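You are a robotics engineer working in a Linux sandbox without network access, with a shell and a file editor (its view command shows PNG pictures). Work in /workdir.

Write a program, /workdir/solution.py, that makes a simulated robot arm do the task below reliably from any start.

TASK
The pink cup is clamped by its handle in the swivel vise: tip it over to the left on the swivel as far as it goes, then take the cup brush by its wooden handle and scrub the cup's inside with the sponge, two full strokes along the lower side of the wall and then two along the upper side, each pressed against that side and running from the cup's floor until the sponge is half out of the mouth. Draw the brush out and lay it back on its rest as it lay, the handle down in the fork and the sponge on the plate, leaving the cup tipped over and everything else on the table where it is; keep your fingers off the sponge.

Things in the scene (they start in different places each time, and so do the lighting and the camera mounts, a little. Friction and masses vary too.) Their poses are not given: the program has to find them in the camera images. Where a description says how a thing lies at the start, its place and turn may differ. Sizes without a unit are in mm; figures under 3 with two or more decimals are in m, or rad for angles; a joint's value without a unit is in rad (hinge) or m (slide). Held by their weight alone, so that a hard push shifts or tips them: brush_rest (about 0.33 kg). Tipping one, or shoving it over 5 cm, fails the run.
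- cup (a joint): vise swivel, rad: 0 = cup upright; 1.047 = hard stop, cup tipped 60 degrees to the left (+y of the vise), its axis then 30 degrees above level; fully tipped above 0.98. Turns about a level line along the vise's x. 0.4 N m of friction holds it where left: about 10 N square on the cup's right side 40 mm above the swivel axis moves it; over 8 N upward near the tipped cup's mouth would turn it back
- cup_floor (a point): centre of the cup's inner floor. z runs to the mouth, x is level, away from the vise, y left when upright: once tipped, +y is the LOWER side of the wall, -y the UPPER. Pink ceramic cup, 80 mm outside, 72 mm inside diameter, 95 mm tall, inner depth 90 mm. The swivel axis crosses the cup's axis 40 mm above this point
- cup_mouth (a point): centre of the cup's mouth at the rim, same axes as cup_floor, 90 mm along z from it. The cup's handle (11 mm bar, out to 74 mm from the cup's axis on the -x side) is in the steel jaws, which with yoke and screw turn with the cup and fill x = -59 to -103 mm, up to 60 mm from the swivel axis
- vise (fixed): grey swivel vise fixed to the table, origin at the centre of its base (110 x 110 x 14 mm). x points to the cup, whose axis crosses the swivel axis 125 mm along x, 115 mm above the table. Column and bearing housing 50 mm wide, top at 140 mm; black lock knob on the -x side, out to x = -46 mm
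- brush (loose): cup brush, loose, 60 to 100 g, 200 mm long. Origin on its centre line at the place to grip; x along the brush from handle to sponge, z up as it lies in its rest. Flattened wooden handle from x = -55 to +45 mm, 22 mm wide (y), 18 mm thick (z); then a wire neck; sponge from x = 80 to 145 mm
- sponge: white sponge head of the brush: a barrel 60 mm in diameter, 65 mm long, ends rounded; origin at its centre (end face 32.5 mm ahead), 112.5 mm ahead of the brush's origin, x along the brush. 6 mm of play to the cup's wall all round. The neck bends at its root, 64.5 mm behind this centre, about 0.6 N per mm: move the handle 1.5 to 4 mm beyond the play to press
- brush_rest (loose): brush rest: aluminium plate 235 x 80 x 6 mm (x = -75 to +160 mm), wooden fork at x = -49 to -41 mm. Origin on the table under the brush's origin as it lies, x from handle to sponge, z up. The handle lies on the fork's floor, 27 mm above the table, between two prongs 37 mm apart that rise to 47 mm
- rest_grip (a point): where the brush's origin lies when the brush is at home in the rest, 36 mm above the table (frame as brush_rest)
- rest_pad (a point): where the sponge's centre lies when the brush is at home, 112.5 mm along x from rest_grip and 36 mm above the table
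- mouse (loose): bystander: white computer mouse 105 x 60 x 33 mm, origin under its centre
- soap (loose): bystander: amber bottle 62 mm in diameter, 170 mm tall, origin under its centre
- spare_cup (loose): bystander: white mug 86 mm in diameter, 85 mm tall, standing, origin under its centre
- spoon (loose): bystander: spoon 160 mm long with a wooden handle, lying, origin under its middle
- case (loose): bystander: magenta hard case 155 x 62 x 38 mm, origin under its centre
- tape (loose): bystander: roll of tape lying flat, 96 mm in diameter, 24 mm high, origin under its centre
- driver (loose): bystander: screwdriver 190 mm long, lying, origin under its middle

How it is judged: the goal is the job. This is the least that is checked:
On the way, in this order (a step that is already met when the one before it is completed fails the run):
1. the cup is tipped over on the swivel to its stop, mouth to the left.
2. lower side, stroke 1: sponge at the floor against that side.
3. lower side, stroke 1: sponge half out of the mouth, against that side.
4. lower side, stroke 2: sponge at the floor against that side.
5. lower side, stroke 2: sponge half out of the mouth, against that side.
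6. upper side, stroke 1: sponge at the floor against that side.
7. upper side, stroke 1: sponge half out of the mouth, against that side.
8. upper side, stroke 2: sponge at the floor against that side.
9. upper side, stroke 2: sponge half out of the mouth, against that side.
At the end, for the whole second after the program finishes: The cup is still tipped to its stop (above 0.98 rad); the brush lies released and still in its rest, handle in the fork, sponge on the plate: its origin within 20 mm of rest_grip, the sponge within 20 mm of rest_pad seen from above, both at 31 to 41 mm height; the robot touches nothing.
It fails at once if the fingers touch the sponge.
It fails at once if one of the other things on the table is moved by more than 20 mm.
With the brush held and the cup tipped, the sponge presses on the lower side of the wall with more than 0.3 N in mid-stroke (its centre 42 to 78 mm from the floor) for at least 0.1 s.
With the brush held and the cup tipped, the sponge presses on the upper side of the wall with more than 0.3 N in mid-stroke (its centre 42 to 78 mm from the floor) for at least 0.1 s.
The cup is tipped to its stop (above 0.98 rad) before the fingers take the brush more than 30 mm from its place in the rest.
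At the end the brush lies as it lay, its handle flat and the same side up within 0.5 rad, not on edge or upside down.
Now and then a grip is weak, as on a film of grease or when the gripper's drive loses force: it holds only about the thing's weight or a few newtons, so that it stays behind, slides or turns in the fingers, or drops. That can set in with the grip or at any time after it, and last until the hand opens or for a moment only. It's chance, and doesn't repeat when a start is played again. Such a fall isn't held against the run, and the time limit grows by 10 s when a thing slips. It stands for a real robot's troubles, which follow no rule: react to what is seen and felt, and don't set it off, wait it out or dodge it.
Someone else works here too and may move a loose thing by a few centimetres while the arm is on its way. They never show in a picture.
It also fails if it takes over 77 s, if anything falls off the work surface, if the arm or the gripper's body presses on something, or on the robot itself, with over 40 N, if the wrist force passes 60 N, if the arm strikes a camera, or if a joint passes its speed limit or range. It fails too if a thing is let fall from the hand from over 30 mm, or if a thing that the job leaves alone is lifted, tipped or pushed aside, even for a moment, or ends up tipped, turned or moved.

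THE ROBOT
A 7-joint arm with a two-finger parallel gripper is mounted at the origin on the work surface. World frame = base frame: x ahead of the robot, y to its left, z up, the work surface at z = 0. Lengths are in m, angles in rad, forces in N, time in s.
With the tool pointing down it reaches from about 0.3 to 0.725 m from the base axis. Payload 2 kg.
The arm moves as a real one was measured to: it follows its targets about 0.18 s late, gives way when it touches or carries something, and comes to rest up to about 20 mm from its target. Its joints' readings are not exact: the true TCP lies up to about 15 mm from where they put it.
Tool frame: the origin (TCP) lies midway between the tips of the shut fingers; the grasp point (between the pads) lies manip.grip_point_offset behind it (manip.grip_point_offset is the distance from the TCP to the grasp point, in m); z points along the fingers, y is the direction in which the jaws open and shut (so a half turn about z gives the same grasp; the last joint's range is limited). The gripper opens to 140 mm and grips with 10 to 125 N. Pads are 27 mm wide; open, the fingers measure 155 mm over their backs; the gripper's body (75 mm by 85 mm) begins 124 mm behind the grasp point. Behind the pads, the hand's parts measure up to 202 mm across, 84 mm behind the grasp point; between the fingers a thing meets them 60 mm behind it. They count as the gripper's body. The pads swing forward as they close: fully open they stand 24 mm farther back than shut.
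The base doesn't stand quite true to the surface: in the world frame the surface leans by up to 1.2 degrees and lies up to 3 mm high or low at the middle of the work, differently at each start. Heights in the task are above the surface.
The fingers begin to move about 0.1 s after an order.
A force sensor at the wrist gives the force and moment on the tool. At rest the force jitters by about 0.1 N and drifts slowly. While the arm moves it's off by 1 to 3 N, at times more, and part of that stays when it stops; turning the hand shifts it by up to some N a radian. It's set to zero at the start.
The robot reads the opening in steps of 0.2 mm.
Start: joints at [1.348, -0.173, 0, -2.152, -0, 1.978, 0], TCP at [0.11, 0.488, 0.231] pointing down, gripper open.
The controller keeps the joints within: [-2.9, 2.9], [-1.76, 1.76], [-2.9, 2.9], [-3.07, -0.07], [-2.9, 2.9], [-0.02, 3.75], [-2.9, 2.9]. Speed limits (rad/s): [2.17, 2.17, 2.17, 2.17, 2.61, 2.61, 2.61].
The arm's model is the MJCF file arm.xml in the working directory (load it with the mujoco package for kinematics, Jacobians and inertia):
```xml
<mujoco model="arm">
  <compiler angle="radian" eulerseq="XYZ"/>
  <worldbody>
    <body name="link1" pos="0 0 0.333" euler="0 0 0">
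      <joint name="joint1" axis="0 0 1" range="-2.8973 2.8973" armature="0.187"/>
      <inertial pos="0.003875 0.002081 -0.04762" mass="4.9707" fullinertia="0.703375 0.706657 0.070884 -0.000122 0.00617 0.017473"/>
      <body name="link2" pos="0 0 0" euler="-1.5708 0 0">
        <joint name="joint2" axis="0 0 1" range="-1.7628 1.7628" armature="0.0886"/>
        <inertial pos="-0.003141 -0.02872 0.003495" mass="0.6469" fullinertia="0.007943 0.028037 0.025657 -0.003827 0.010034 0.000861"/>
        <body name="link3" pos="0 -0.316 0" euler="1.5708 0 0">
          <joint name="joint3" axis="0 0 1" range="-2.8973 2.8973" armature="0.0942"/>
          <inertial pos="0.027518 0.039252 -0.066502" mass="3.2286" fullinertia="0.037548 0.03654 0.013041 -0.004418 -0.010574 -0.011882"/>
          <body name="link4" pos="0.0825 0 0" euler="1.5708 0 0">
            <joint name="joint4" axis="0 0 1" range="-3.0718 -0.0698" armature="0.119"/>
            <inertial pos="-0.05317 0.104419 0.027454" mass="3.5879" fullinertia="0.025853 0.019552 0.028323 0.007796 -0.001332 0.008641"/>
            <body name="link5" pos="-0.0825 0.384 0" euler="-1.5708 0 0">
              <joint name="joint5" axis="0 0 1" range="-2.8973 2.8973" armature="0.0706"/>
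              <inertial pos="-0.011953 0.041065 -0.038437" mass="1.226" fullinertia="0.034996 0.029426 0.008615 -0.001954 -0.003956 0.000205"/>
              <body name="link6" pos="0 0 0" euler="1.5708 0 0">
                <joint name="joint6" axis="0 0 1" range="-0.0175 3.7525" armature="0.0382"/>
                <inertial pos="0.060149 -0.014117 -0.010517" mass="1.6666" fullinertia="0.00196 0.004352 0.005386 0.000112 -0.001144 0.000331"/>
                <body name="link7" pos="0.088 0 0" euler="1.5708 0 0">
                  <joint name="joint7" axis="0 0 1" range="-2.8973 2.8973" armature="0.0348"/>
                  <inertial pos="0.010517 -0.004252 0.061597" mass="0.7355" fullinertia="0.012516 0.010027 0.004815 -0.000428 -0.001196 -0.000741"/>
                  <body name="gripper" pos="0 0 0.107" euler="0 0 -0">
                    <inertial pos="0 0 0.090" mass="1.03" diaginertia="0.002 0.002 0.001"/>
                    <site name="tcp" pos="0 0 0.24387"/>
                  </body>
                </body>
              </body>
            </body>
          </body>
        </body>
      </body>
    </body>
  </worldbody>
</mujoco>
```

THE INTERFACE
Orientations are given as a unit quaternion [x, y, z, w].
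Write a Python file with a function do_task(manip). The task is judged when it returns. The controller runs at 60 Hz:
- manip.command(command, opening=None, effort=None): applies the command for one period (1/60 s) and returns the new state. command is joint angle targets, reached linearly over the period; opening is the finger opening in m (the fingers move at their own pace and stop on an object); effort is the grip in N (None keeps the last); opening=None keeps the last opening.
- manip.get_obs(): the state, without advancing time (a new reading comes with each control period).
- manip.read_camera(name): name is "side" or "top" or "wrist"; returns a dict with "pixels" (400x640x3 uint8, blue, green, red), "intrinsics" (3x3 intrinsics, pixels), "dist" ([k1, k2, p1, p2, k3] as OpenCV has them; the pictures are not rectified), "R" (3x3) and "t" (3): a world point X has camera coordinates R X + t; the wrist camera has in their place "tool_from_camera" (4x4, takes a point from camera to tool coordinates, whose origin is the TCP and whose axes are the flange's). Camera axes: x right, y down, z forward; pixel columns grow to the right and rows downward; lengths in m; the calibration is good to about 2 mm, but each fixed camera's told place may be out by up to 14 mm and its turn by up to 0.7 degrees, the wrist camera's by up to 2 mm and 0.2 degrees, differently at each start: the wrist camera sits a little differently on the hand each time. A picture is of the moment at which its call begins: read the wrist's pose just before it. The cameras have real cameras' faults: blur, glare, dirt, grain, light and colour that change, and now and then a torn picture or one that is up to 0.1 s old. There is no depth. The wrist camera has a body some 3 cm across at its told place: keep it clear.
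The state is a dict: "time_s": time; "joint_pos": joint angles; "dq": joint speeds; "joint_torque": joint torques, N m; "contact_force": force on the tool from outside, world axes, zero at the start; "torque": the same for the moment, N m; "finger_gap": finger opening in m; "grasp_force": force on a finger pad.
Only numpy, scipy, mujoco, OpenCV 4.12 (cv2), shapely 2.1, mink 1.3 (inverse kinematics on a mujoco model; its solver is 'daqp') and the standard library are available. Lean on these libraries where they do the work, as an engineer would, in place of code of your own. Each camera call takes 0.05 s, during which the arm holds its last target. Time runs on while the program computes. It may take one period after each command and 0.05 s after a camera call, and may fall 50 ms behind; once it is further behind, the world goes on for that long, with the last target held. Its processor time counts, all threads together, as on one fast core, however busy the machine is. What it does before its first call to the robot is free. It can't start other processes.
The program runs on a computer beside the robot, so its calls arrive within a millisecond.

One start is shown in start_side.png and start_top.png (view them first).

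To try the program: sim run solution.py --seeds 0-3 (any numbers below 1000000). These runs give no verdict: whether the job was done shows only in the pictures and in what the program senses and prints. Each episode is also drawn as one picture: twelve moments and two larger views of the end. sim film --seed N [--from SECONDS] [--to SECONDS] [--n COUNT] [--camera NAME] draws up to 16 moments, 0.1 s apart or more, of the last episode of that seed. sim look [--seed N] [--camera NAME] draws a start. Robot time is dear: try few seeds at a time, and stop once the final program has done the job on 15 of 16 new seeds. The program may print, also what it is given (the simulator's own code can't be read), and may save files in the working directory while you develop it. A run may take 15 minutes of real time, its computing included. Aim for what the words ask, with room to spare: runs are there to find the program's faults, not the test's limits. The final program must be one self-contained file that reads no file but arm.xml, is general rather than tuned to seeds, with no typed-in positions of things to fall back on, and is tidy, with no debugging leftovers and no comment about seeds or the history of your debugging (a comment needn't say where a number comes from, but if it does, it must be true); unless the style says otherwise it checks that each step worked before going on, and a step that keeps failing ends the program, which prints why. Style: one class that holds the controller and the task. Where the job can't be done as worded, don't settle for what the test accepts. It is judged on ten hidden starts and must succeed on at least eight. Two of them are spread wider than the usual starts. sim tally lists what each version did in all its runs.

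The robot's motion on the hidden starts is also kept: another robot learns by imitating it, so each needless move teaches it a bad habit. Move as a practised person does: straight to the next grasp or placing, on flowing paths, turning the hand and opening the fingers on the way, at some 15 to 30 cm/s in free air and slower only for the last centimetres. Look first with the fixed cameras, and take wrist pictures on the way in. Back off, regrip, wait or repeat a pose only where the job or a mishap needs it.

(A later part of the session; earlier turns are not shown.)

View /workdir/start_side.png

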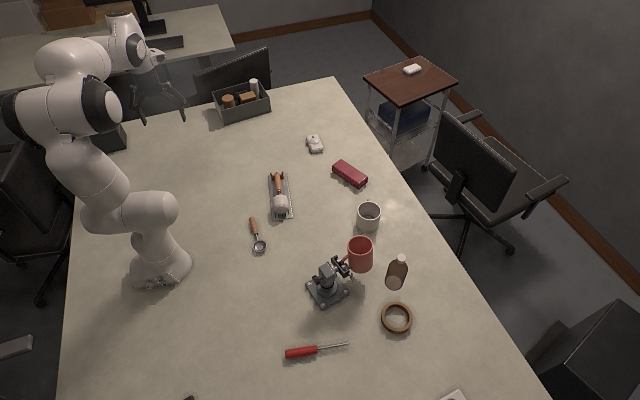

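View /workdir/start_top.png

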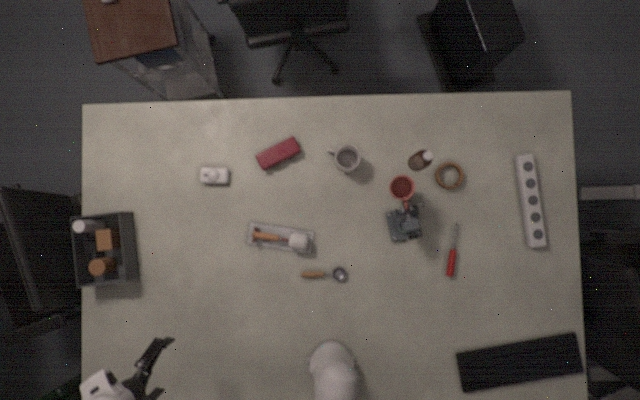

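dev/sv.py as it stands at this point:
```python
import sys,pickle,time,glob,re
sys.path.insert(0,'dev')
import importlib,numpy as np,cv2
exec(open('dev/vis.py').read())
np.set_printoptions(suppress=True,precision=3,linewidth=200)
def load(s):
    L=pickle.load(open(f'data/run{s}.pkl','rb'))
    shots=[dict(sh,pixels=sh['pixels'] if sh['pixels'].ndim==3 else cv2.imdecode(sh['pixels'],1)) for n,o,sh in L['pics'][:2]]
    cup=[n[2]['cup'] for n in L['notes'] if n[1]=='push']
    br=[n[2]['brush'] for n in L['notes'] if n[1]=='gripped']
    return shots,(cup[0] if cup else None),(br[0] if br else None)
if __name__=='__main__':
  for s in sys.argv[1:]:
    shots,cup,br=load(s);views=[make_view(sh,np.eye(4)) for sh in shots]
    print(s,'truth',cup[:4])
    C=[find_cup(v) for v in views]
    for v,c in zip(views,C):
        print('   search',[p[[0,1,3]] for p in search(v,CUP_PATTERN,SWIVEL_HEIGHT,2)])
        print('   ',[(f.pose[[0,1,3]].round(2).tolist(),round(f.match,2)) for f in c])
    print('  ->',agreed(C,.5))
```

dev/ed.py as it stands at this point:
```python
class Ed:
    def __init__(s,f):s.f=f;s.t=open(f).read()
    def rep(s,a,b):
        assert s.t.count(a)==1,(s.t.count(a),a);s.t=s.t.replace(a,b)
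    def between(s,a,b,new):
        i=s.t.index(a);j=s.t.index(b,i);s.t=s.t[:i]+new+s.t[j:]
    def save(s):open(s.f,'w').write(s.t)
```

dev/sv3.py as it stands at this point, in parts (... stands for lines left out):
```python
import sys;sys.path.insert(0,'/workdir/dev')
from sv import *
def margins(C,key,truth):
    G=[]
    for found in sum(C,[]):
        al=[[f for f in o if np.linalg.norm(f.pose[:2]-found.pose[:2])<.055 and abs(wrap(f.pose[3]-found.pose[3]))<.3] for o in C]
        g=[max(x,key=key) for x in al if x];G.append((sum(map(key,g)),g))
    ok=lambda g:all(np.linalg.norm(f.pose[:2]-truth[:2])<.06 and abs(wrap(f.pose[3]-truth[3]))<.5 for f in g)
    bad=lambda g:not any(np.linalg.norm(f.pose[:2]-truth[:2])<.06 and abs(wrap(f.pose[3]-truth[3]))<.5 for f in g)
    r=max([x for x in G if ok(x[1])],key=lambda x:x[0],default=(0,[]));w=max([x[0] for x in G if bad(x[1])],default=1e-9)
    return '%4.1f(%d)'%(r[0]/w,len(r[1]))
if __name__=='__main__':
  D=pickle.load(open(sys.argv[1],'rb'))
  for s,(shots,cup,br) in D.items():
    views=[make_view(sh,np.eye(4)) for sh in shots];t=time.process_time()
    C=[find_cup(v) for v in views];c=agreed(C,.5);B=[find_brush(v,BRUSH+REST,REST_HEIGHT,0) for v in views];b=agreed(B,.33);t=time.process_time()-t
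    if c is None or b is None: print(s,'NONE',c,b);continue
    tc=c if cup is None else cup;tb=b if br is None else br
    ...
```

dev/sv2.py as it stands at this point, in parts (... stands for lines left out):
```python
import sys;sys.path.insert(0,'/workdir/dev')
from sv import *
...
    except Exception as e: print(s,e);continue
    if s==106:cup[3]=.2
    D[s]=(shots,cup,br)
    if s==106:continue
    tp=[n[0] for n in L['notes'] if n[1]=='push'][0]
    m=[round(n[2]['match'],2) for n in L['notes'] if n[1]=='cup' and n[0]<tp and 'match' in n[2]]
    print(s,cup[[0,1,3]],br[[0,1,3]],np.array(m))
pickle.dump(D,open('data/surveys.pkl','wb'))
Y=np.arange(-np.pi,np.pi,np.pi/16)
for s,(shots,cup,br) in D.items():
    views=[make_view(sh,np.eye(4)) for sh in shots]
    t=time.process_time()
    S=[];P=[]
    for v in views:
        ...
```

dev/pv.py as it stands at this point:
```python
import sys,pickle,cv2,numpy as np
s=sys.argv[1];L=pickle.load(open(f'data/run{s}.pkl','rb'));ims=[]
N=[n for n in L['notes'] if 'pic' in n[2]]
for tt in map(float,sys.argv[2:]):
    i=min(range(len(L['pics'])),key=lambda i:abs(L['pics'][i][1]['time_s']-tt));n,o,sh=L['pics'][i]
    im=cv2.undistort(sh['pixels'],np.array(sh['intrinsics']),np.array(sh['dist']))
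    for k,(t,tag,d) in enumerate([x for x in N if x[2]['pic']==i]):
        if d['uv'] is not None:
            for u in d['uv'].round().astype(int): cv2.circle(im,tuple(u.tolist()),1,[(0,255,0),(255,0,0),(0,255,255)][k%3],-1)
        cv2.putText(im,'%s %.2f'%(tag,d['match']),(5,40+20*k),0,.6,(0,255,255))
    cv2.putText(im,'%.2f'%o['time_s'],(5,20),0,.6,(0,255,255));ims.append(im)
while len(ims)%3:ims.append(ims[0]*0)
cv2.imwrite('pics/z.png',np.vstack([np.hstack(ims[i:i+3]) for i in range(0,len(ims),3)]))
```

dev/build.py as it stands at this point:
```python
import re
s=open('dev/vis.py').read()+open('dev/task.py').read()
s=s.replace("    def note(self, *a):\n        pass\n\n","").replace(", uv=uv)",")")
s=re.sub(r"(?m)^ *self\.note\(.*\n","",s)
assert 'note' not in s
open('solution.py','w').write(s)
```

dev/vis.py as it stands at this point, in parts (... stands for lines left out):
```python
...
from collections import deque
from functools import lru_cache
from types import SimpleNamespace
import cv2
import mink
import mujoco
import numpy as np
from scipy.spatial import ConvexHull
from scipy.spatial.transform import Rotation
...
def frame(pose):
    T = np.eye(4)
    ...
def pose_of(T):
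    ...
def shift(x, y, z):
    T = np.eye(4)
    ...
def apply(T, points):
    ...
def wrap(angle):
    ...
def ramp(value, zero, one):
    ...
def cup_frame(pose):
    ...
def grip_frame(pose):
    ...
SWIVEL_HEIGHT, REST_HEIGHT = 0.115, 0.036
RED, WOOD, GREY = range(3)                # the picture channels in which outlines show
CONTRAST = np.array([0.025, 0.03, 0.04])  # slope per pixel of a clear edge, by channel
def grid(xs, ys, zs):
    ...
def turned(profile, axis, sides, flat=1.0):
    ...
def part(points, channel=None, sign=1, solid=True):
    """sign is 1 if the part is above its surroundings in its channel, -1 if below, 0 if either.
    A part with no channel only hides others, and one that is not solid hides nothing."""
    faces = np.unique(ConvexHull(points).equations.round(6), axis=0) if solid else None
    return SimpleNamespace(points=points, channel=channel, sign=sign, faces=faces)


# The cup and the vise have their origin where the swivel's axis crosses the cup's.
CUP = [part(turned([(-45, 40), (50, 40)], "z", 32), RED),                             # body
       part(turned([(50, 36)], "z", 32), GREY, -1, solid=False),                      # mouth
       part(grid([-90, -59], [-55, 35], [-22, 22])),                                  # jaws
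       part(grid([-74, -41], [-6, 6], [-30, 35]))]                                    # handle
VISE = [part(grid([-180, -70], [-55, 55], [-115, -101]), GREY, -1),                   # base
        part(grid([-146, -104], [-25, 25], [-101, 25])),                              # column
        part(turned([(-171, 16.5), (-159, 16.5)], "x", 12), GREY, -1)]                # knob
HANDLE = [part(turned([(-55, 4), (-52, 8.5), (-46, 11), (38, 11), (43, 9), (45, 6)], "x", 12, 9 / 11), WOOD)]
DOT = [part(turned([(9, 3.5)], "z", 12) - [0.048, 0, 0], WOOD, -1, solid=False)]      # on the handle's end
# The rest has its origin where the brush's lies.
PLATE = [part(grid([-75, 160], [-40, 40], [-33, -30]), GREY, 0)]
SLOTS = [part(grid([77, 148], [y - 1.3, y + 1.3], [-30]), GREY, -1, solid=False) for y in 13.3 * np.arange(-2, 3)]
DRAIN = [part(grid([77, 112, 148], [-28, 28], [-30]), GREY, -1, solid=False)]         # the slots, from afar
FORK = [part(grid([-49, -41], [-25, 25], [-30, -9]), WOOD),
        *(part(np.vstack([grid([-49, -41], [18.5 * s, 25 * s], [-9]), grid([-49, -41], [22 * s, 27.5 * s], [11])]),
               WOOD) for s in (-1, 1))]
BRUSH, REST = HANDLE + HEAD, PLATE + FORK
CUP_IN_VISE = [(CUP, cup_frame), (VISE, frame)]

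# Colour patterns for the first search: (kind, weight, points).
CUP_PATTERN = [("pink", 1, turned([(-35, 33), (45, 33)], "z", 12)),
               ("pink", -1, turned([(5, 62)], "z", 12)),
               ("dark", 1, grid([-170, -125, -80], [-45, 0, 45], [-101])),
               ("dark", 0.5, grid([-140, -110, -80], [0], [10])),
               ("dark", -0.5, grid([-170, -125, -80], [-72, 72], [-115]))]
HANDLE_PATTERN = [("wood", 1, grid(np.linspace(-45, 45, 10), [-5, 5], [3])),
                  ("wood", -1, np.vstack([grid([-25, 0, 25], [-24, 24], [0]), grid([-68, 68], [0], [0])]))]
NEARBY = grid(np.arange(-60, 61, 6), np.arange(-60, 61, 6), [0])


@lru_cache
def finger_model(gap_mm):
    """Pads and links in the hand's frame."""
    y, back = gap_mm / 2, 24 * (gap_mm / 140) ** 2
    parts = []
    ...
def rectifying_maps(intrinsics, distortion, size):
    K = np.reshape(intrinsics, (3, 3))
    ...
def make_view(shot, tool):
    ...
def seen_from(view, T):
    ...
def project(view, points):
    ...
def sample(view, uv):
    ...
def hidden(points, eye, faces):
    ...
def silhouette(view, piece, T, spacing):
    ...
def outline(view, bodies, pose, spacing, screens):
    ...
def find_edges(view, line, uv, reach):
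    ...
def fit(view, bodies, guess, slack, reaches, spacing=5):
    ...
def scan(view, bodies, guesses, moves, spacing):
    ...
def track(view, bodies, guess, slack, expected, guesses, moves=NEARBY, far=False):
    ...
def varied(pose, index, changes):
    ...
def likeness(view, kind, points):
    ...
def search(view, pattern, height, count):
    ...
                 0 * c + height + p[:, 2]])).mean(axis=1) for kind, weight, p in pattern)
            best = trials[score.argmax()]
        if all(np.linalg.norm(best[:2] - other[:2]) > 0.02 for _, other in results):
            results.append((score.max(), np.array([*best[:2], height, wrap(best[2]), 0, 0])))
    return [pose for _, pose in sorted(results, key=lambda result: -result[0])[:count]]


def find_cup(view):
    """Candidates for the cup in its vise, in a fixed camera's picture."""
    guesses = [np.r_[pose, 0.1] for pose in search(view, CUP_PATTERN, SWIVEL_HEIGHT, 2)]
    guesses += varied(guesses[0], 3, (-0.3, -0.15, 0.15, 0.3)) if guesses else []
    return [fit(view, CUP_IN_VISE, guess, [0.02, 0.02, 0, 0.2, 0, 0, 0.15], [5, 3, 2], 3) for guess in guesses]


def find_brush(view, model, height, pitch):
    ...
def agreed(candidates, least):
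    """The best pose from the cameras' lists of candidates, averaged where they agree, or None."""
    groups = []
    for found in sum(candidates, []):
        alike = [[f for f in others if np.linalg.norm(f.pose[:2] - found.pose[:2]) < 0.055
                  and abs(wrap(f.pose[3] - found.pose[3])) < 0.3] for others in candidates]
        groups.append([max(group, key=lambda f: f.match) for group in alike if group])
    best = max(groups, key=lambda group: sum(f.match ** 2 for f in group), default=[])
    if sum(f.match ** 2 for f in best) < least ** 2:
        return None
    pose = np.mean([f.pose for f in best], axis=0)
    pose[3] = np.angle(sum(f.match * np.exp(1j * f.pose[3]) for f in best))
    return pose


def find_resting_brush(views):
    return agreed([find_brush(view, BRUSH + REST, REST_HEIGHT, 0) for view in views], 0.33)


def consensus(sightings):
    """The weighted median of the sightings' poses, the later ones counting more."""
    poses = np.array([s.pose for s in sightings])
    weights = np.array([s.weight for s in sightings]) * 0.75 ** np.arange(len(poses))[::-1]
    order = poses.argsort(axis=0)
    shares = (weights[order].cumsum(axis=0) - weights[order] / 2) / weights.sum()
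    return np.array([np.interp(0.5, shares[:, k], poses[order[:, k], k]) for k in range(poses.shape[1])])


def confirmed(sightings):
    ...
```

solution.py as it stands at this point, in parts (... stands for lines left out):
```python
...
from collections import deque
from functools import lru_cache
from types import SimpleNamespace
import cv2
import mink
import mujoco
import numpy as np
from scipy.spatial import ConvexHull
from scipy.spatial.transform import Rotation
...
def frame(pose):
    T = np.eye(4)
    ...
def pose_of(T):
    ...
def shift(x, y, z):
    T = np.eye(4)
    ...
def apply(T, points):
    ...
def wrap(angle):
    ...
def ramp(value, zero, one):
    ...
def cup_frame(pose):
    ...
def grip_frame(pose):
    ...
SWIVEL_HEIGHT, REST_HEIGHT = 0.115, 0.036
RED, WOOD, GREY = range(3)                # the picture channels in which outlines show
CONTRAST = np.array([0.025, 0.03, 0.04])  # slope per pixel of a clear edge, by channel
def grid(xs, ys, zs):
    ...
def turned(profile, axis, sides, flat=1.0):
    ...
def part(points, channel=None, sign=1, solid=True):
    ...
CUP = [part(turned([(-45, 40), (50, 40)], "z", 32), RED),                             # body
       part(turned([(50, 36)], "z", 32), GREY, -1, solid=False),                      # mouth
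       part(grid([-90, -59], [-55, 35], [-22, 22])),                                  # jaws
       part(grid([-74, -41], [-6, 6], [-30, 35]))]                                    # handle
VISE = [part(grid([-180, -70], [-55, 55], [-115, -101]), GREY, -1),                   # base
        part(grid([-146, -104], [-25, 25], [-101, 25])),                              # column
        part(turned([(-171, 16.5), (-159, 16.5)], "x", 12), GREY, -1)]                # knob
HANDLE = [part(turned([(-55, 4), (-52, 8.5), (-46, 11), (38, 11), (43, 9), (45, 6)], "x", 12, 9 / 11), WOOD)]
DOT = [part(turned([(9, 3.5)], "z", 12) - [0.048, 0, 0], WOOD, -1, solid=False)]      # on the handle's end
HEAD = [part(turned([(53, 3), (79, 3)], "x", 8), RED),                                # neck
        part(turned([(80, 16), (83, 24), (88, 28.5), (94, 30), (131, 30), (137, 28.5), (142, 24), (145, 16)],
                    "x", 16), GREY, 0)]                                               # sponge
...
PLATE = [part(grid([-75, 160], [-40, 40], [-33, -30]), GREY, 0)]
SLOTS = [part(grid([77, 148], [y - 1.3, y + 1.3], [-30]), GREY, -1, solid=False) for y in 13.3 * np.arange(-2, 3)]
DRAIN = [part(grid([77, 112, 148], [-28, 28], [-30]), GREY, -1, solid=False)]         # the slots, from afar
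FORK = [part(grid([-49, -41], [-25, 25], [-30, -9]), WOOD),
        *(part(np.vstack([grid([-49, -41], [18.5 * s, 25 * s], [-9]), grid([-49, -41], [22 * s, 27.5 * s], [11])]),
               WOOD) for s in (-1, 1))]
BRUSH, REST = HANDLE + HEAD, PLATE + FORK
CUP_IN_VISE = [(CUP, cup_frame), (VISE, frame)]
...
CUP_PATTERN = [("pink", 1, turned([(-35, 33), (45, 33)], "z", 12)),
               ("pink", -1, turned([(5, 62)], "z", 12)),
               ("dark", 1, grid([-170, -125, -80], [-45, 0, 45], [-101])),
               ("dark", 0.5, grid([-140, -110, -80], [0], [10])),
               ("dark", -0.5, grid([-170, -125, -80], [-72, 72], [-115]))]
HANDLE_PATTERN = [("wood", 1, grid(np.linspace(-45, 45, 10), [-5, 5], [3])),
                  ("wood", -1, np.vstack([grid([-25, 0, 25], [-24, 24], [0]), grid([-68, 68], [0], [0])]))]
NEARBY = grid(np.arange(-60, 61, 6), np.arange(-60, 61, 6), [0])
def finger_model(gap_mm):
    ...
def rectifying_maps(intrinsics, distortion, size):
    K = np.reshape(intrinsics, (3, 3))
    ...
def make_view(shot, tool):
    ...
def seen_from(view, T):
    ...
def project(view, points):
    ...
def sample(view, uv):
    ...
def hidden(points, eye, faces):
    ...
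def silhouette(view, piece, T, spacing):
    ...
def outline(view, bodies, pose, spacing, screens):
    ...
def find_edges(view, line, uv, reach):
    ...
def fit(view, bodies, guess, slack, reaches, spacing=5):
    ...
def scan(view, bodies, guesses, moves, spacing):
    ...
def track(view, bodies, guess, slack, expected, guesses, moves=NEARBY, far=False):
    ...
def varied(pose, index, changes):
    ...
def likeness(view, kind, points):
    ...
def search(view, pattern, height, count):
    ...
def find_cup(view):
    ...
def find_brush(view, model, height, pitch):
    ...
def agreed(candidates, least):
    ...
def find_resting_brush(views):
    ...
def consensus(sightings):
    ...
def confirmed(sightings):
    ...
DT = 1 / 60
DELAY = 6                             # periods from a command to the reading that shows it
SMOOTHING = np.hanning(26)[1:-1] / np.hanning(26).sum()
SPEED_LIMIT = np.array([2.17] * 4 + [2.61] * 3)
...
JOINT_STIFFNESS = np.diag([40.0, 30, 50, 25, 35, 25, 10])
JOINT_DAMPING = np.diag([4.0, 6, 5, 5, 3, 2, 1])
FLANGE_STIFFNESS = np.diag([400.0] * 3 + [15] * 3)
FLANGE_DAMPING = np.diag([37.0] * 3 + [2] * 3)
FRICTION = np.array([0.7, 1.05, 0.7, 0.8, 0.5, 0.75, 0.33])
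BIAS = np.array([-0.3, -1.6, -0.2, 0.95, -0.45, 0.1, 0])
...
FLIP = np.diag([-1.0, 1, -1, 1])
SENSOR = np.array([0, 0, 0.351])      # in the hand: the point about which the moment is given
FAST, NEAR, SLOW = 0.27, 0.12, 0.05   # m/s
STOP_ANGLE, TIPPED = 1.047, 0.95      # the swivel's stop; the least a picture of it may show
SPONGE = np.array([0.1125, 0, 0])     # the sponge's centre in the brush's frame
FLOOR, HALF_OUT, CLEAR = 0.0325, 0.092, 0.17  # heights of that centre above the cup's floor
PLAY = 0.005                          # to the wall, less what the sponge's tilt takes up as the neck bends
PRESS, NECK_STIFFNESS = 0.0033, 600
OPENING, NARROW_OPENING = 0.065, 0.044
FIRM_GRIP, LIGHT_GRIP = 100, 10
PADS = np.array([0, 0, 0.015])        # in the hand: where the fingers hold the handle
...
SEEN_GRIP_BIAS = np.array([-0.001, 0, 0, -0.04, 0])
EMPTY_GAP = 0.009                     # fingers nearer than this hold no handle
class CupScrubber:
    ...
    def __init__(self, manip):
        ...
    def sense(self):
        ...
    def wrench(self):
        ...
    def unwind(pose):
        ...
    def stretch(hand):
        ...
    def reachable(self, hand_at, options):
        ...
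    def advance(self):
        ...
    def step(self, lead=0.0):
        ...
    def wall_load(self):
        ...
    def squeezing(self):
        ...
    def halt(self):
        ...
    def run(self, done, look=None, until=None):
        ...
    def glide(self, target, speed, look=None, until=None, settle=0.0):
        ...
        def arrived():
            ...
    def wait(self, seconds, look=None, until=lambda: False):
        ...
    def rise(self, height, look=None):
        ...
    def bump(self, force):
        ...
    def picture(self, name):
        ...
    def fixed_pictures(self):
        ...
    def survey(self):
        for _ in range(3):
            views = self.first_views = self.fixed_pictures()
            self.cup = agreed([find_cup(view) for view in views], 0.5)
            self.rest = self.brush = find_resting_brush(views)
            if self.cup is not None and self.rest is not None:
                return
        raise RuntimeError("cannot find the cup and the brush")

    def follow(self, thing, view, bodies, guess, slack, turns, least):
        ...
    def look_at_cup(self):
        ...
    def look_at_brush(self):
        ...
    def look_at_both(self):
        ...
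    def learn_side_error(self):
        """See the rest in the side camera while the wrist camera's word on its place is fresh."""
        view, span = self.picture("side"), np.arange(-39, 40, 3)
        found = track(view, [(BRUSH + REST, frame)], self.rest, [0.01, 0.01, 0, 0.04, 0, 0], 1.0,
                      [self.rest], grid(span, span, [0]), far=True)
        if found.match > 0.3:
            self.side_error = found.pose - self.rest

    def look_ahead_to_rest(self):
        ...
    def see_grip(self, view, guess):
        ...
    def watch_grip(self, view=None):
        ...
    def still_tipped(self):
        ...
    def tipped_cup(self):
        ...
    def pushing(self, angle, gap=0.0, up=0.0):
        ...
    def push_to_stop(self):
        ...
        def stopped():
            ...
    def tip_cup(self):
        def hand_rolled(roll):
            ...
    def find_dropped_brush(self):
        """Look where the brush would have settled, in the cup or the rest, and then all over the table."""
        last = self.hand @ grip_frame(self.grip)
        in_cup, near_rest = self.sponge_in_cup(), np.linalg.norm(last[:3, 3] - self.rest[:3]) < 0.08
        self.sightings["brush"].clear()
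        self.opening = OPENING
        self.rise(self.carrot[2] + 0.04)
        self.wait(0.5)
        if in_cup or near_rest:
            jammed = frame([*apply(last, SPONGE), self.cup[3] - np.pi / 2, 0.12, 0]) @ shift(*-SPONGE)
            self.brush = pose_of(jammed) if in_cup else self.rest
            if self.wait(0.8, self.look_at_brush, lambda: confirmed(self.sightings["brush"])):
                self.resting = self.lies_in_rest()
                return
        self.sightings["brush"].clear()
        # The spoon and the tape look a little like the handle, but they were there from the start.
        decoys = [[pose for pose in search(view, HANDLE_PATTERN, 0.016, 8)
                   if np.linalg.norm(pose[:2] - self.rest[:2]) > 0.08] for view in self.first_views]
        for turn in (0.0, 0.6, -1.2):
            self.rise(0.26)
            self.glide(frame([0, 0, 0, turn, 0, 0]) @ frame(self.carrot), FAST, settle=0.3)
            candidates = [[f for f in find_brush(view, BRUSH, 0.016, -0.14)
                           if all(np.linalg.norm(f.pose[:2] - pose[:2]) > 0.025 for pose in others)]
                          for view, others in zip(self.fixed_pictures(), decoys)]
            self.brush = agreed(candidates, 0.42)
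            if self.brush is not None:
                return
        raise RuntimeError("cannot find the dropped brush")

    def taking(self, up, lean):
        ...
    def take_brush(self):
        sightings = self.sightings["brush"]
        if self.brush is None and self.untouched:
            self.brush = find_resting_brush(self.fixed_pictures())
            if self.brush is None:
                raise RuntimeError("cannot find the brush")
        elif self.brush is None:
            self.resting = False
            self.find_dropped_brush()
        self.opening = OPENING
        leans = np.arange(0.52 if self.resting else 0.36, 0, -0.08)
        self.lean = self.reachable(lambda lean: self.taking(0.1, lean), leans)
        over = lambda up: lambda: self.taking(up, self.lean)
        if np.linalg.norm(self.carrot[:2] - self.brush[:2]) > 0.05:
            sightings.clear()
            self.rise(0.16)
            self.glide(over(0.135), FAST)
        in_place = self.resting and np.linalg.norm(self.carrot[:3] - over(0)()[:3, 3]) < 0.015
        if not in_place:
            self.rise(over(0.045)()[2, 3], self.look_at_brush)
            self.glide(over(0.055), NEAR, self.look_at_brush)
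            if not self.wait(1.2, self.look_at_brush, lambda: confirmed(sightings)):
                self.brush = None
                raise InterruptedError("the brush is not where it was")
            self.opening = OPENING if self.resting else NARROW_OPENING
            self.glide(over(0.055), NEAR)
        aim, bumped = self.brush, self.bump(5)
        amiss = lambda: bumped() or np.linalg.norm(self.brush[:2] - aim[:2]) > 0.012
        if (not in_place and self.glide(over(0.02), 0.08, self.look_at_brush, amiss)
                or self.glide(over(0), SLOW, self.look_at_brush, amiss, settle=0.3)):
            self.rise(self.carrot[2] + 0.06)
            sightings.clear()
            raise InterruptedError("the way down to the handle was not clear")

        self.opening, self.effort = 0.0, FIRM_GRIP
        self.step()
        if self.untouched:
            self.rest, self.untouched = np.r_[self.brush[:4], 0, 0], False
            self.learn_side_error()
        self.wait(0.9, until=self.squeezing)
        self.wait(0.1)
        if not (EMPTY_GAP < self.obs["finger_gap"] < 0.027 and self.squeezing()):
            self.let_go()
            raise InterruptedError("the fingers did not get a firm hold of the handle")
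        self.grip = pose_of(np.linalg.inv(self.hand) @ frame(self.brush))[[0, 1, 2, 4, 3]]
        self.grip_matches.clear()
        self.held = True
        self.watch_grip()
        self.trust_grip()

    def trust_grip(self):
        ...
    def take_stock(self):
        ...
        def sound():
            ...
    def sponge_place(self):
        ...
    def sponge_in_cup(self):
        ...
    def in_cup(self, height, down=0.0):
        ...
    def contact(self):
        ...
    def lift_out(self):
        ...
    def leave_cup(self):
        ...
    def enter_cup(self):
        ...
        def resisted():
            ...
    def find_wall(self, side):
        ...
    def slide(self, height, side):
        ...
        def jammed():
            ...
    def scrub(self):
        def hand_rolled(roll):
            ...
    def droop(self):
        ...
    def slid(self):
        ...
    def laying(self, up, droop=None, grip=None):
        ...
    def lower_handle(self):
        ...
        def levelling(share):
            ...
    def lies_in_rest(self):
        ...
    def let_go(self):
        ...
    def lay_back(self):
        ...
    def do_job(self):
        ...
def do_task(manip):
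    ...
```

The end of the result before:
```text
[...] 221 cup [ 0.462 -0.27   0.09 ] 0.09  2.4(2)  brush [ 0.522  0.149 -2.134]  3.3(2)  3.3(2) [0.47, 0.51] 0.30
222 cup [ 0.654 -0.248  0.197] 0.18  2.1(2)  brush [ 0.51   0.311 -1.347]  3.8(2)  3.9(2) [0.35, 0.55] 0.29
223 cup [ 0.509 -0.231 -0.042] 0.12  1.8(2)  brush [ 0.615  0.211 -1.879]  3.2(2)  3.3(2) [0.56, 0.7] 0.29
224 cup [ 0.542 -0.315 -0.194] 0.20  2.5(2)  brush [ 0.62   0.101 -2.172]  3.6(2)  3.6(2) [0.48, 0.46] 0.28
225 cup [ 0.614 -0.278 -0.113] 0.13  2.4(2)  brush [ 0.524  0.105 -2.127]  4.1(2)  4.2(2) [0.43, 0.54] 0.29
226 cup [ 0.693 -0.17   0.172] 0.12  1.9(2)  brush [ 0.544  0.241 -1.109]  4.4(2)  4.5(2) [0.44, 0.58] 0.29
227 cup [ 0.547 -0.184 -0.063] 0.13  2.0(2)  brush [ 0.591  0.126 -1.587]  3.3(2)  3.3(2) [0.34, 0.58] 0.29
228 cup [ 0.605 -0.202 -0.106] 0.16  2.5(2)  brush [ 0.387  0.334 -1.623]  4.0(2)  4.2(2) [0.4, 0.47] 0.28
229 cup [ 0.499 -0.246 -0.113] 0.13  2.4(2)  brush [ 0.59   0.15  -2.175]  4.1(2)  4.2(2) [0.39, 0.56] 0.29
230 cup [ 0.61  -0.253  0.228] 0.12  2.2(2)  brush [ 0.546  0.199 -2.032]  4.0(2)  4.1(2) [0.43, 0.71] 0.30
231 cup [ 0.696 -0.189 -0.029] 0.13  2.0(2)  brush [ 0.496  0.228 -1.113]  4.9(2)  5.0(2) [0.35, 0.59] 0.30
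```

```bash
cd /workdir && cat > dev/sv4.py <<'P'
import sys;sys.path.insert(0,'/workdir/dev')
from sv import *
D={**pickle.load(open('data/surveys.pkl','rb')),**pickle.load(open('data/surveys2.pkl','rb'))}
rows=[]
for s,c in ((218,(.55,.22)),(205,(.564,.168)),(0,(.45,.31))):
    out=[]
    for sh in D[s][0]:
        v=make_view(sh,np.eye(4));im=cv2.undistort(sh['pixels'],np.array(sh['intrinsics']),np.array(sh['dist']))
        print(s,[p[[0,1,3]] for p in search(v,HANDLE_PATTERN,REST_HEIGHT,4)])
        print('    ',[(f.pose[[0,1,3]].round(2).tolist(),round(float(f.match),2)) for f in find_brush(v,BRUSH+REST,REST_HEIGHT,0)])
        u=project(v,np.array([*c,.03])).astype(int);sl=np.s_[u[1]-55:u[1]+55,u[0]-60:u[0]+60]
        red,wood,grey=np.moveaxis(v.image,-1,0);red,yellow=red/(grey+.05),(wood-red)/(grey+.05)
        w=ramp(red, 0.02, 0.09) * ramp(yellow, 0.02, 0.08) * ramp(red, 0.6, 0.4)
        out+=[im[sl],np.repeat((w*255).astype(np.uint8)[...,None],3,2)[sl]]
    rows.append(cv2.resize(np.hstack(out),None,fx=3.5,fy=3.5,interpolation=cv2.INTER_CUBIC))
cv2.imwrite('pics/z.png',np.vstack(rows))
P
python3 dev/sv4.py
```

View /workdir/pics/z.png

```text
218 [array([0.356, 0.11 , 1.658]), array([ 0.581, -0.403,  3.008]), array([ 0.592, -0.327, -0.142]), array([0.572, 0.179, 1.658])]
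     [([0.36, 0.11, 1.66], 0.13), ([0.36, 0.11, -1.46], 0.14), ([0.58, -0.4, 3.02], 0.14), ([0.58, -0.4, -0.13], 0.14), ([0.6, -0.33, -0.12], 0.15), ([0.59, -0.33, 2.98], 0.13), ([0.57, 0.18, 1.67], 0.23), ([0.57, 0.17, -1.49], 0.28)]
218 [array([ 0.577, -0.394, -0.192])]
     [([0.58, -0.4, -0.19], 0.05), ([0.57, -0.39, 2.99], 0.07)]
205 [array([ 0.565,  0.177, -1.892]), array([0.372, 0.082, 1.258]), array([ 0.616, -0.362,  2.708]), array([ 0.6  , -0.426, -3.042])]
     [([0.56, 0.17, -1.96], 0.34), ([0.57, 0.18, 1.24], 0.17), ([0.37, 0.09, 1.26], 0.13), ([0.37, 0.07, -1.87], 0.15), ([0.61, -0.36, 2.71], 0.08), ([0.62, -0.36, -0.44], 0.07), ([0.6, -0.43, -3.04], 0.1), ([0.61, -0.42, 0.08], 0.12)]
205 [array([0.368, 0.059, 1.308]), array([ 0.564, -0.414, -1.342]), array([ 0.628, -0.401,  1.808]), array([ 0.7  , -0.246, -2.242])]
     [([0.37, 0.06, 1.3], 0.14), ([0.37, 0.05, -1.85], 0.17), ([0.57, -0.42, -1.36], 0.09), ([0.56, -0.41, 1.78], 0.08), ([0.63, -0.39, 1.77], 0.11), ([0.63, -0.4, -1.35], 0.07), ([0.7, -0.25, -2.21], 0.19), ([0.7, -0.24, 0.9], 0.09)]
0 [array([0.412, 0.098, 1.708]), array([ 0.641, -0.426, -2.642]), array([ 0.632, -0.358, -0.142]), array([ 0.737, -0.357, -2.542])]
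     [([0.41, 0.1, 1.69], 0.12), ([0.41, 0.09, -1.44], 0.13), ([0.64, -0.43, -2.65], 0.12), ([0.65, -0.42, 0.5], 0.18), ([0.64, -0.36, -0.16], 0.14), ([0.63, -0.36, 3.0], 0.19), ([0.74, -0.36, -2.54], 0.16), ([0.74, -0.35, 0.59], 0.09)]
0 [array([ 0.388,  0.082, -1.392]), array([ 0.429,  0.322, -1.192]), array([ 0.623, -0.382, -0.542]), array([ 0.577, -0.435, -0.892])]
     [([0.39, 0.07, -1.42], 0.16), ([0.39, 0.09, 1.73], 0.14), ([0.43, 0.32, -1.18], 0.42), ([0.43, 0.33, 1.97], 0.24), ([0.63, -0.38, -0.55], 0.15), ([0.62, -0.38, 2.64], 0.2), ([0.58, -0.44, -0.9], 0.13), ([0.57, -0.43, 2.29], 0.21)]
```

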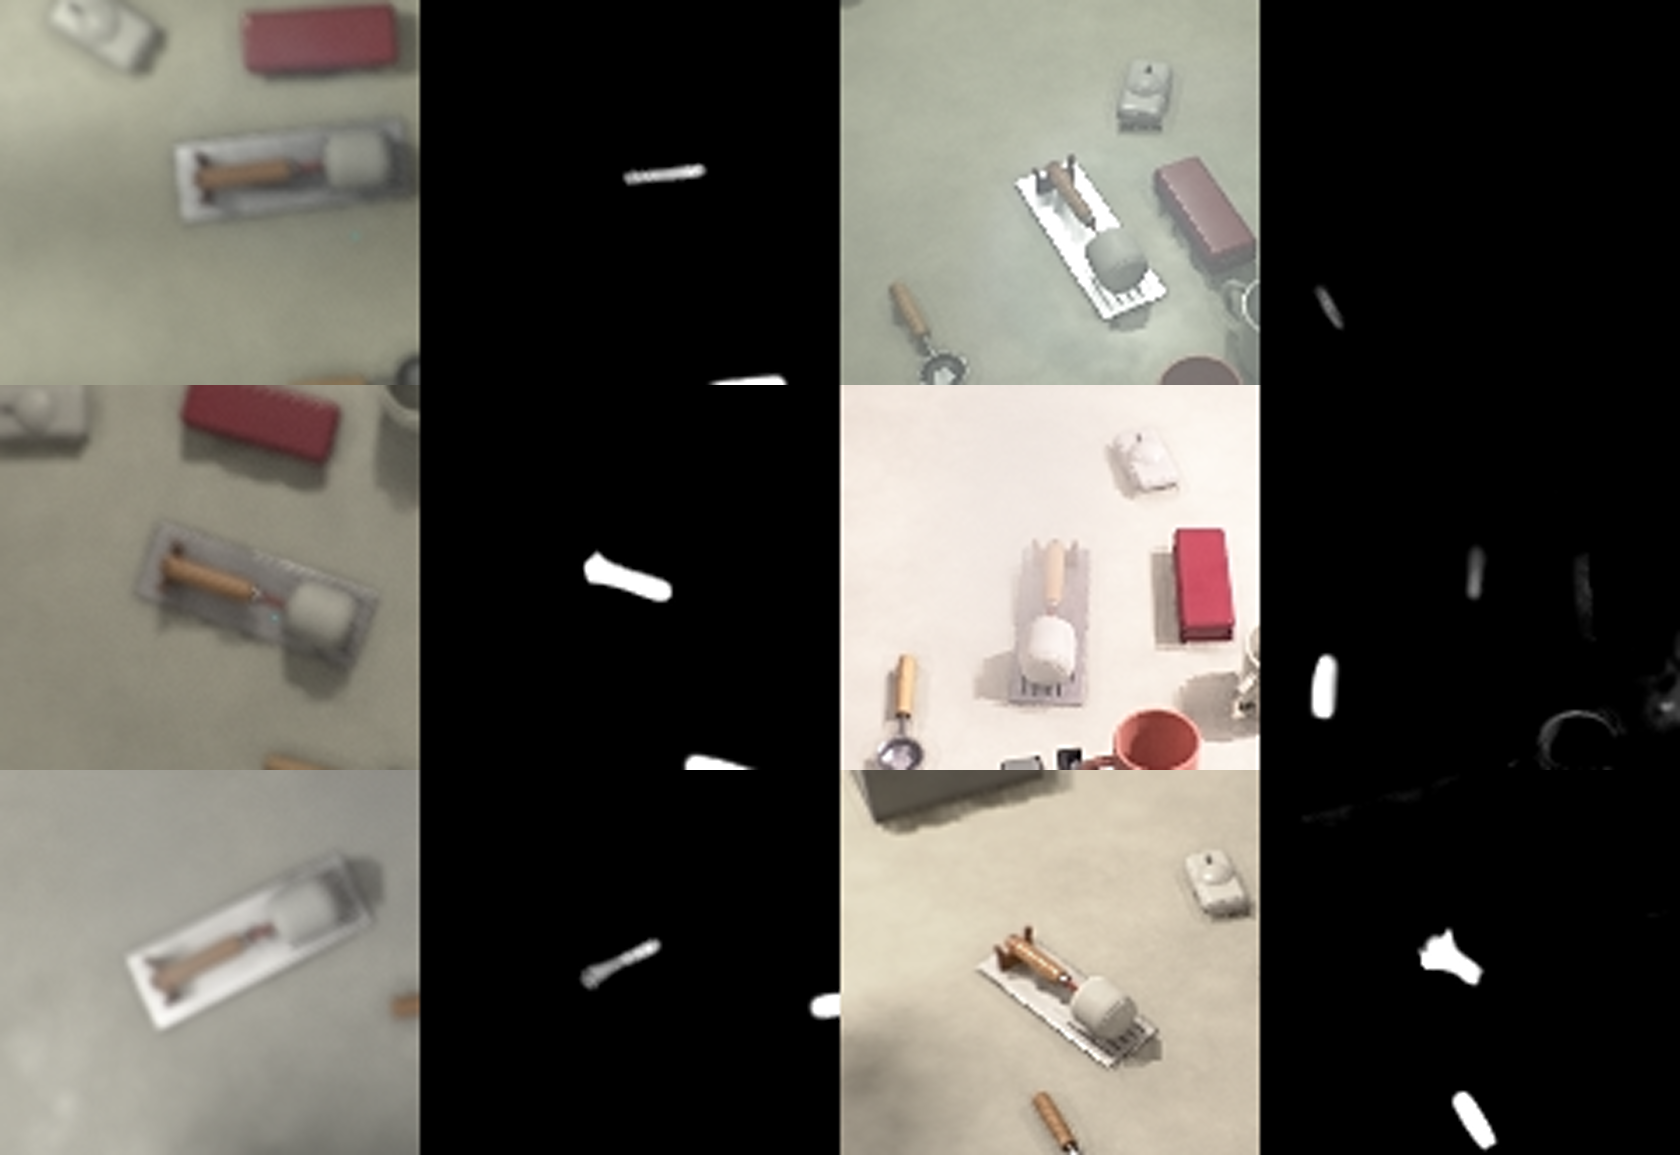

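```bash
cd /workdir && cat > dev/sv5.py <<'P'
import sys;sys.path.insert(0,'/workdir/dev')
import sv
from sv import *
D={**pickle.load(open('data/surveys.pkl','rb')),**pickle.load(open('data/surveys2.pkl','rb'))}
V={s:[make_view(sh,np.eye(4)) for sh in D[s][0]] for s in D}
T={s:find_resting_brush(V[s]) for s in D};T[218]=np.array([.57,.175,.036,-1.49,0,0])
pickle.dump(T,open('data/truth_b.pkl','wb'))
old=sv.likeness
for r0,r1,y0,y1 in [(.02,.09,.02,.08),(.02,.09,-.03,.04),(.01,.05,-.03,.03),(.01,.05,-.06,0),(.01,.07,-.02,.02),(.0,.06,0,.04)]:
    def lk(view,kind,points):
        red,wood,grey=np.moveaxis(sample(view,project(view,points)),-1,0)
        red,yellow=red/(grey+.05),(wood-red)/(grey+.05)
        return ramp(red,r0,r1)*ramp(yellow,y0,y1)*ramp(red,.6,.4)
    sv.likeness=lk;R=[]
    for s in D:
        r=[]
        for v in V[s]:
            P=search(v,HANDLE_PATTERN,REST_HEIGHT,8)
            k=[i for i,p in enumerate(P) if np.linalg.norm(p[:2]-T[s][:2])<.04 and abs(np.sin(p[3]-T[s][3]))<.3]
            r.append(k[0] if k else 9)
        R.append(r)
    R=np.array(R);print((r0,r1,y0,y1),'top',np.bincount(R[:,0]),'side',np.bincount(R[:,1]),'best',np.bincount(R.min(1)))
P
python3 dev/sv5.py
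```

```text
(0.02, 0.09, 0.02, 0.08) top [51  3  0  1  1] side [31 18  3  2  1  0  0  0  0  1] best [53  2  0  1]
(0.02, 0.09, -0.03, 0.04) top [51  4  1] side [20 20  3  4  2  3  1  0  0  3] best [51  5]
(0.01, 0.05, -0.03, 0.03) top [39 15  0  0  0  0  0  0  0  2] side [ 7 18  5  7  7  4  2  2  0  4] best [41 13  0  0  2]
(0.01, 0.05, -0.06, 0) top [28 12  5  5  2  1  1  0  0  2] side [ 3 10  3  8  6  4  2  4  0 16] best [29 13  4  4  5  1]
(0.01, 0.07, -0.02, 0.02) top [49  4  2  0  0  0  0  0  0  1] side [12 18  3  8  4  3  1  1  0  6] best [49  4  2  0  0  0  0  0  0  1]
(0.0, 0.06, 0, 0.04) top [49  5  1  1] side [11 26  5  4  2  1  2  1  0  4] best [50  4  1  1]
```

```bash
cd /workdir && grep -n "find_brush\|find_cup\|agreed\|find_resting" dev/task.py && PYTHONPATH=dev python3 - <<'P'
from ed import Ed
e=Ed('dev/vis.py')
s=open('dev/vis.py').read()
old=s[s.index("def find_cup(view):"):s.index("def consensus(")]
e.rep(old,'''def locate(views, bodies, guesses, slack, least):
    """The best pose from the fixed cameras' lists of guesses, averaged where they agree, or None."""
    first = [sorted((fit(view, bodies, guess, slack, [4, 2], 3) for guess in own), key=evidence, reverse=True)
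             for view, own in zip(views, guesses)]
    # Glare can hide a thing's colour from one camera, so each also tries the other's best.
    candidates = [own + [fit(view, bodies, scan(view, bodies, [f.pose], DISCORD, 4), slack, [4, 2], 3)
                         for f in other[:3]] for view, own, other in zip(views, first, first[::-1])]
    groups = []
    for found in sum(candidates, []):
        alike = [[f for f in others if np.linalg.norm(f.pose[:2] - found.pose[:2]) < 0.055
                  and abs(wrap(f.pose[3] - found.pose[3])) < 0.3] for others in candidates]
        groups.append([max(group, key=evidence) for group in alike if group])
    best = max(groups, key=lambda group: sum(map(evidence, group)), default=[])
    if sum(f.match ** 2 for f in best) < least ** 2:
        return None
    pose = np.mean([f.pose for f in best], axis=0)
    pose[3] = np.angle(sum(f.match * np.exp(1j * f.pose[3]) for f in best))
    return pose


def find_cup(views):
    """Colour gives the cup's place, but a shadow can pass for the vise, so every heading is tried there."""
    slack, guesses = [0.02, 0.02, 0, 0.2, 0, 0, 0.15], []
    for view in views:
        places = sorted((fit(view, CUP_IN_VISE, np.r_[pose, 0.1], slack, [5, 3, 2], 3)
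                         for pose in search(view, CUP_PATTERN, SWIVEL_HEIGHT, 3)), key=evidence)
        guesses.append(varied(places[-1].pose, 3, np.arange(-np.pi, np.pi, np.pi / 14)) if places else [])
    return locate(views, CUP_IN_VISE, guesses, slack, 0.5)


def find_brush(views, model=BRUSH + REST, height=REST_HEIGHT, pitch=0.0, least=0.33, decoys=((), ())):
    """The brush, with its rest or alone. Each camera passes over the places listed in its decoys."""
    guesses = [[pose_of(frame(handle) @ frame([0, 0, 0, turn, pitch, 0]) @ shift(0.005, 0, 0))
                for handle in search(view, HANDLE_PATTERN, height, 6) for turn in (0, np.pi)
                if all(np.linalg.norm(handle[:2] - decoy[:2]) > 0.025 for decoy in known)]
               for view, known in zip(views, decoys)]
    return locate(views, [(model, frame)], guesses, [0.01, 0.01, 0, 0.1, 0, 0], least)


''')
e.rep('''NEARBY = grid(np.arange(-60, 61, 6), np.arange(-60, 61, 6), [0])
''','''# Moves to search: as far as a thing may have been shifted, and as far as two cameras may disagree.
NEARBY = grid(np.arange(-60, 61, 6), np.arange(-60, 61, 6), [0])
DISCORD = grid(np.arange(-39, 40, 3), np.arange(-39, 40, 3), [0])
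''')
e.save()
e=Ed('dev/task.py')
e.rep('''            self.cup = agreed([find_cup(view) for view in views], 0.5)
            self.rest = self.brush = find_resting_brush(views)
''','''            self.cup = find_cup(views)
            self.rest = self.brush = find_brush(views)
''')
e.rep("find_resting_brush(self.fixed_pictures())","find_brush(self.fixed_pictures())")
e.rep('''            candidates = [[f for f in find_brush(view, BRUSH, 0.016, -0.14)
                           if all(np.linalg.norm(f.pose[:2] - pose[:2]) > 0.025 for pose in others)]
                          for view, others in zip(self.fixed_pictures(), decoys)]
            self.brush = agreed(candidates, 0.42)
''','''            self.brush = find_brush(self.fixed_pictures(), BRUSH, 0.016, -0.14, 0.42, decoys)
''')
e.rep('''        view, span = self.picture("side"), np.arange(-39, 40, 3)
        found = track(view, [(BRUSH + REST, frame)], self.rest, [0.01, 0.01, 0, 0.04, 0, 0], 1.0,
                      [self.rest], grid(span, span, [0]), far=True)
''','''        view = self.picture("side")
        found = track(view, [(BRUSH + REST, frame)], self.rest, [0.01, 0.01, 0, 0.04, 0, 0], 1.0,
                      [self.rest], DISCORD, far=True)
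''')
e.save()
P
cat > dev/sv6.py <<'P'
import sys;sys.path.insert(0,'/workdir/dev')
import pickle,time
src=open('dev/vis.py').read().replace("    groups = []\n","    groups = []; global CC; CC=candidates\n")
exec(src)
np.set_printoptions(suppress=True,precision=3,linewidth=200)
s3=open('dev/sv3.py').read();exec(s3[s3.index('def margins'):s3.index('if __name__')])
if __name__=='__main__':
  D={**pickle.load(open('data/surveys.pkl','rb')),**pickle.load(open('data/surveys2.pkl','rb'))};T=pickle.load(open('data/truth_b.pkl','rb'))
  for s,(shots,cup,br) in D.items():
    views=[make_view(sh,np.eye(4)) for sh in shots];t=time.process_time()
    c=find_cup(views);C=CC;b=find_brush(views);B=CC;t=time.process_time()-t
    tb=T[s] if br is None else br[:6]
    print(s,'cup',(c-(0 if cup is None else cup))[[0,1,3]],margins(C,evidence,c),' brush',(b-tb)[[0,1,3]],margins(B,evidence,tb),[round(float(max(f.match for f in x)),2) for x in B],'%.2f'%t)
P
python3 dev/sv6.py
```

```text
249:            self.cup = agreed([find_cup(view) for view in views], 0.5)
250:            self.rest = self.brush = find_resting_brush(views)
460:            candidates = [[f for f in find_brush(view, BRUSH, 0.016, -0.14)
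463:            self.brush = agreed(candidates, 0.42)
477:            self.brush = find_resting_brush(self.fixed_pictures())
0 cup [-0.002  0.006 -0.108]  2.4(2)  brush [-0.008  0.004 -0.029]  2.2(2) [0.46, 0.48] 0.43
1 cup [-0.013  0.011 -0.01 ]  2.5(2)  brush [-0.017 -0.003  0.006]  3.4(2) [0.33, 0.52] 0.42
2 cup [ 0.01   0.011 -0.019]  3.0(2)  brush [0.003 0.011 0.002]  3.2(2) [0.41, 0.7] 0.42
3 cup [-0.001  0.001  0.003]  1.9(2)  brush [-0.008 -0.018 -0.047]  3.1(2) [0.37, 0.56] 0.42
4 cup [-0.013  0.012 -0.005]  2.3(2)  brush [-0.018  0.002  0.015]  3.3(2) [0.35, 0.61] 0.44
6 cup [0.002 0.018 0.001]  3.3(2)  brush [-0.005  0.004  0.007]  4.0(2) [0.41, 0.66] 0.42
7 cup [-0.008  0.013 -0.01 ]  1.9(2)  brush [-0.013  0.001 -0.03 ]  3.8(2) [0.35, 0.56] 0.41
8 cup [-0.006 -0.002  0.006]  3.0(2)  brush [-0.012 -0.01   0.003]  3.8(2) [0.42, 0.53] 0.41
9 cup [-0.004  0.018  0.005]  2.0(2)  brush [-0.009  0.01   0.024]  2.6(2) [0.33, 0.51] 0.42
10 cup [-0.011  0.024 -0.03 ]  2.3(2)  brush [-0.017  0.018  0.009]  2.9(2) [0.42, 0.46] 0.40
11 cup [-0.005  0.01  -0.002]  1.9(2)  brush [-0.018  0.005  0.013]  3.7(2) [0.48, 0.67] 0.41
12 cup [-0.014  0.017  0.011]  1.8(2)  brush [-0.018  0.005 -0.028]  3.3(2) [0.41, 0.59] 0.41
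13 cup [ 0.     0.014 -0.005]  1.7(2)  brush [-0.004  0.01  -0.024]  1.9(2) [0.41, 0.5] 0.41
14 cup [-0.007  0.014  0.009]  2.6(2)  brush [-0.017 -0.002 -0.004]  3.6(2) [0.38, 0.59] 0.40
15 cup [-0.013  0.012 -0.013]  2.0(2)  brush [-0.015  0.002 -0.019]  3.6(2) [0.46, 0.64] 0.41
16 cup [-0.006  0.    -0.007]  1.9(2)  brush [-0.014 -0.006  0.009]  4.1(2) [0.45, 0.65] 0.42
17 cup [-0.018  0.014 -0.016]  2.3(2)  brush [-0.022  0.005 -0.024]  2.5(2) [0.42, 0.53] 0.42
18 cup [-0.     0.023 -0.014]  3.0(2)  brush [-0.011  0.016  0.014]  3.6(2) [0.46, 0.58] 0.42
19 cup [ 0.003  0.015 -0.011]  2.3(2)  brush [-0.004  0.009 -0.024]  4.0(2) [0.38, 0.55] 0.42
20 cup [-0.    -0.002 -0.018]  3.0(2)  brush [-0.013 -0.008  0.018]  3.0(2) [0.42, 0.63] 0.41
21 cup [-0.003  0.01  -0.015]  4.0(2)  brush [-0.012  0.003 -0.037]  2.4(2) [0.3, 0.56] 0.40
22 cup [-0.01   0.008  0.005]  1.7(2)  brush [-0.016  0.002 -0.034]  2.7(2) [0.32, 0.52] 0.40
23 cup [-0.013  0.002 -0.014]  2.6(2)  brush [-0.02  -0.004 -0.004]  2.6(2) [0.43, 0.45] 0.43
106 cup [-0.009  0.006 -0.012]  1.8(2)  brush [ 0.    -0.001 -0.001]  2.3(2) [0.59, 0.52] 0.41
200 cup [ 0.646 -0.283 -0.161]  2.8(2)  brush [-0.     0.002 -0.035]  3.5(2) [0.45, 0.68] 0.42
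201 cup [ 0.647 -0.227  0.037]  2.5(2)  brush [ 0.     0.003 -0.003]  4.2(2) [0.43, 0.67] 0.42
202 cup [ 0.661 -0.247  0.088]  2.1(2)  brush [-0.001 -0.    -0.018]  2.4(2) [0.4, 0.46] 0.42
203 cup [ 0.486 -0.261 -0.143]  2.1(2)  brush [-0.     0.     0.008]  4.2(2) [0.49, 0.62] 0.42
204 cup [ 0.598 -0.225 -0.146]  1.6(2)  brush [ 0.002 -0.006  0.03 ]  3.0(2) [0.29, 0.51] 0.41
205 cup [ 0.562 -0.174 -0.152]  2.4(2)  brush [ 0.001 -0.001  0.014]  2.6(2) [0.34, 0.32] 0.41
206 cup [ 0.602 -0.141 -0.07 ]  3.0(2)  brush [0.    0.001 0.049]  2.7(2) [0.34, 0.55] 0.42
207 cup [ 0.608 -0.24   0.047]  1.8(2)  brush [0. 0. 0.]  2.9(2) [0.39, 0.53] 0.41
208 cup [ 0.705 -0.137  0.03 ]  3.2(2)  brush [-0.001 -0.    -0.018]  3.3(2) [0.48, 0.69] 0.41
209 cup [ 0.595 -0.12  -0.244]  1.7(2)  brush [0. 0. 0.]  2.7(2) [0.39, 0.62] 0.42
210 cup [ 0.666 -0.12   0.072]  1.8(2)  brush [ 0.001 -0.     0.02 ]  3.1(2) [0.4, 0.54] 0.40
211 cup [ 0.573 -0.216  0.061]  1.9(2)  brush [-0. -0. -0.]  3.5(2) [0.4, 0.67] 0.40
212 cup [ 0.559 -0.105  0.146]  2.2(2)  brush [-0.    -0.    -0.001]  3.1(2) [0.47, 0.61] 0.41
213 cup [ 0.629 -0.123 -0.049]  1.9(2)  brush [0. 0. 0.]  4.0(2) [0.35, 0.7] 0.40
214 cup [ 0.633 -0.231  0.187]  2.2(2)  brush [0.    0.    0.007]  3.3(2) [0.34, 0.65] 0.41
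215 cup [ 0.625 -0.297  0.174]  1.7(2)  brush [0.001 0.    0.029]  2.9(2) [0.42, 0.41] 0.38
216 cup [ 0.629 -0.049  0.077]  2.6(2)  brush [-0.    -0.    -0.003]  2.9(2) [0.4, 0.59] 0.39
217 cup [ 0.636 -0.129  0.088]  1.8(2)  brush [0. 0. 0.]  3.5(2) [0.51, 0.67] 0.40
218 cup [ 0.561 -0.185  0.07 ]  2.0(2)  brush [-0.     0.015  0.017]  2.3(2) [0.28, 0.55] 0.34
219 cup [ 0.574 -0.142  0.237]  2.5(2)  brush [-0.     0.001  0.002]  3.5(2) [0.41, 0.67] 0.41
220 cup [ 0.671 -0.13   0.215]  2.2(2)  brush [ 0.     0.002 -0.027]  3.6(2) [0.35, 0.64] 0.40
221 cup [ 0.462 -0.27   0.087]  2.4(2)  brush [-0.     0.    -0.001]  2.7(2) [0.47, 0.52] 0.40
222 cup [ 0.654 -0.248  0.202]  2.1(2)  brush [0.    0.001 0.006]  3.2(2) [0.35, 0.55] 0.40
223 cup [ 0.502 -0.247 -0.093]  4.7(2)  brush [ 0.     0.    -0.001]  2.5(2) [0.57, 0.7] 0.42
224 cup [ 0.542 -0.315 -0.194]  2.5(2)  brush [-0.     0.001 -0.025]  2.8(2) [0.48, 0.48] 0.37
225 cup [ 0.613 -0.28  -0.125]  2.5(2)  brush [-0.    -0.001 -0.002]  2.7(2) [0.43, 0.54] 0.40
226 cup [ 0.693 -0.169  0.173]  1.9(2)  brush [-0.     0.    -0.027]  3.4(2) [0.45, 0.58] 0.40
227 cup [ 0.547 -0.185 -0.067]  2.0(2)  brush [-0.     0.    -0.004]  3.3(2) [0.35, 0.58] 0.38
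228 cup [ 0.605 -0.202 -0.107]  2.5(2)  brush [ 0.    -0.001 -0.007]  3.6(2) [0.4, 0.5] 0.38
229 cup [ 0.496 -0.257 -0.098]  8.2(2)  brush [0. 0. 0.]  3.4(2) [0.39, 0.56] 0.39
230 cup [ 0.61  -0.254  0.227]  2.2(2)  brush [0.    0.    0.003]  3.6(2) [0.44, 0.71] 0.40
231 cup [ 0.696 -0.189 -0.028]  2.0(2)  brush [-0.     0.001  0.005]  4.2(2) [0.36, 0.59] 0.39
```

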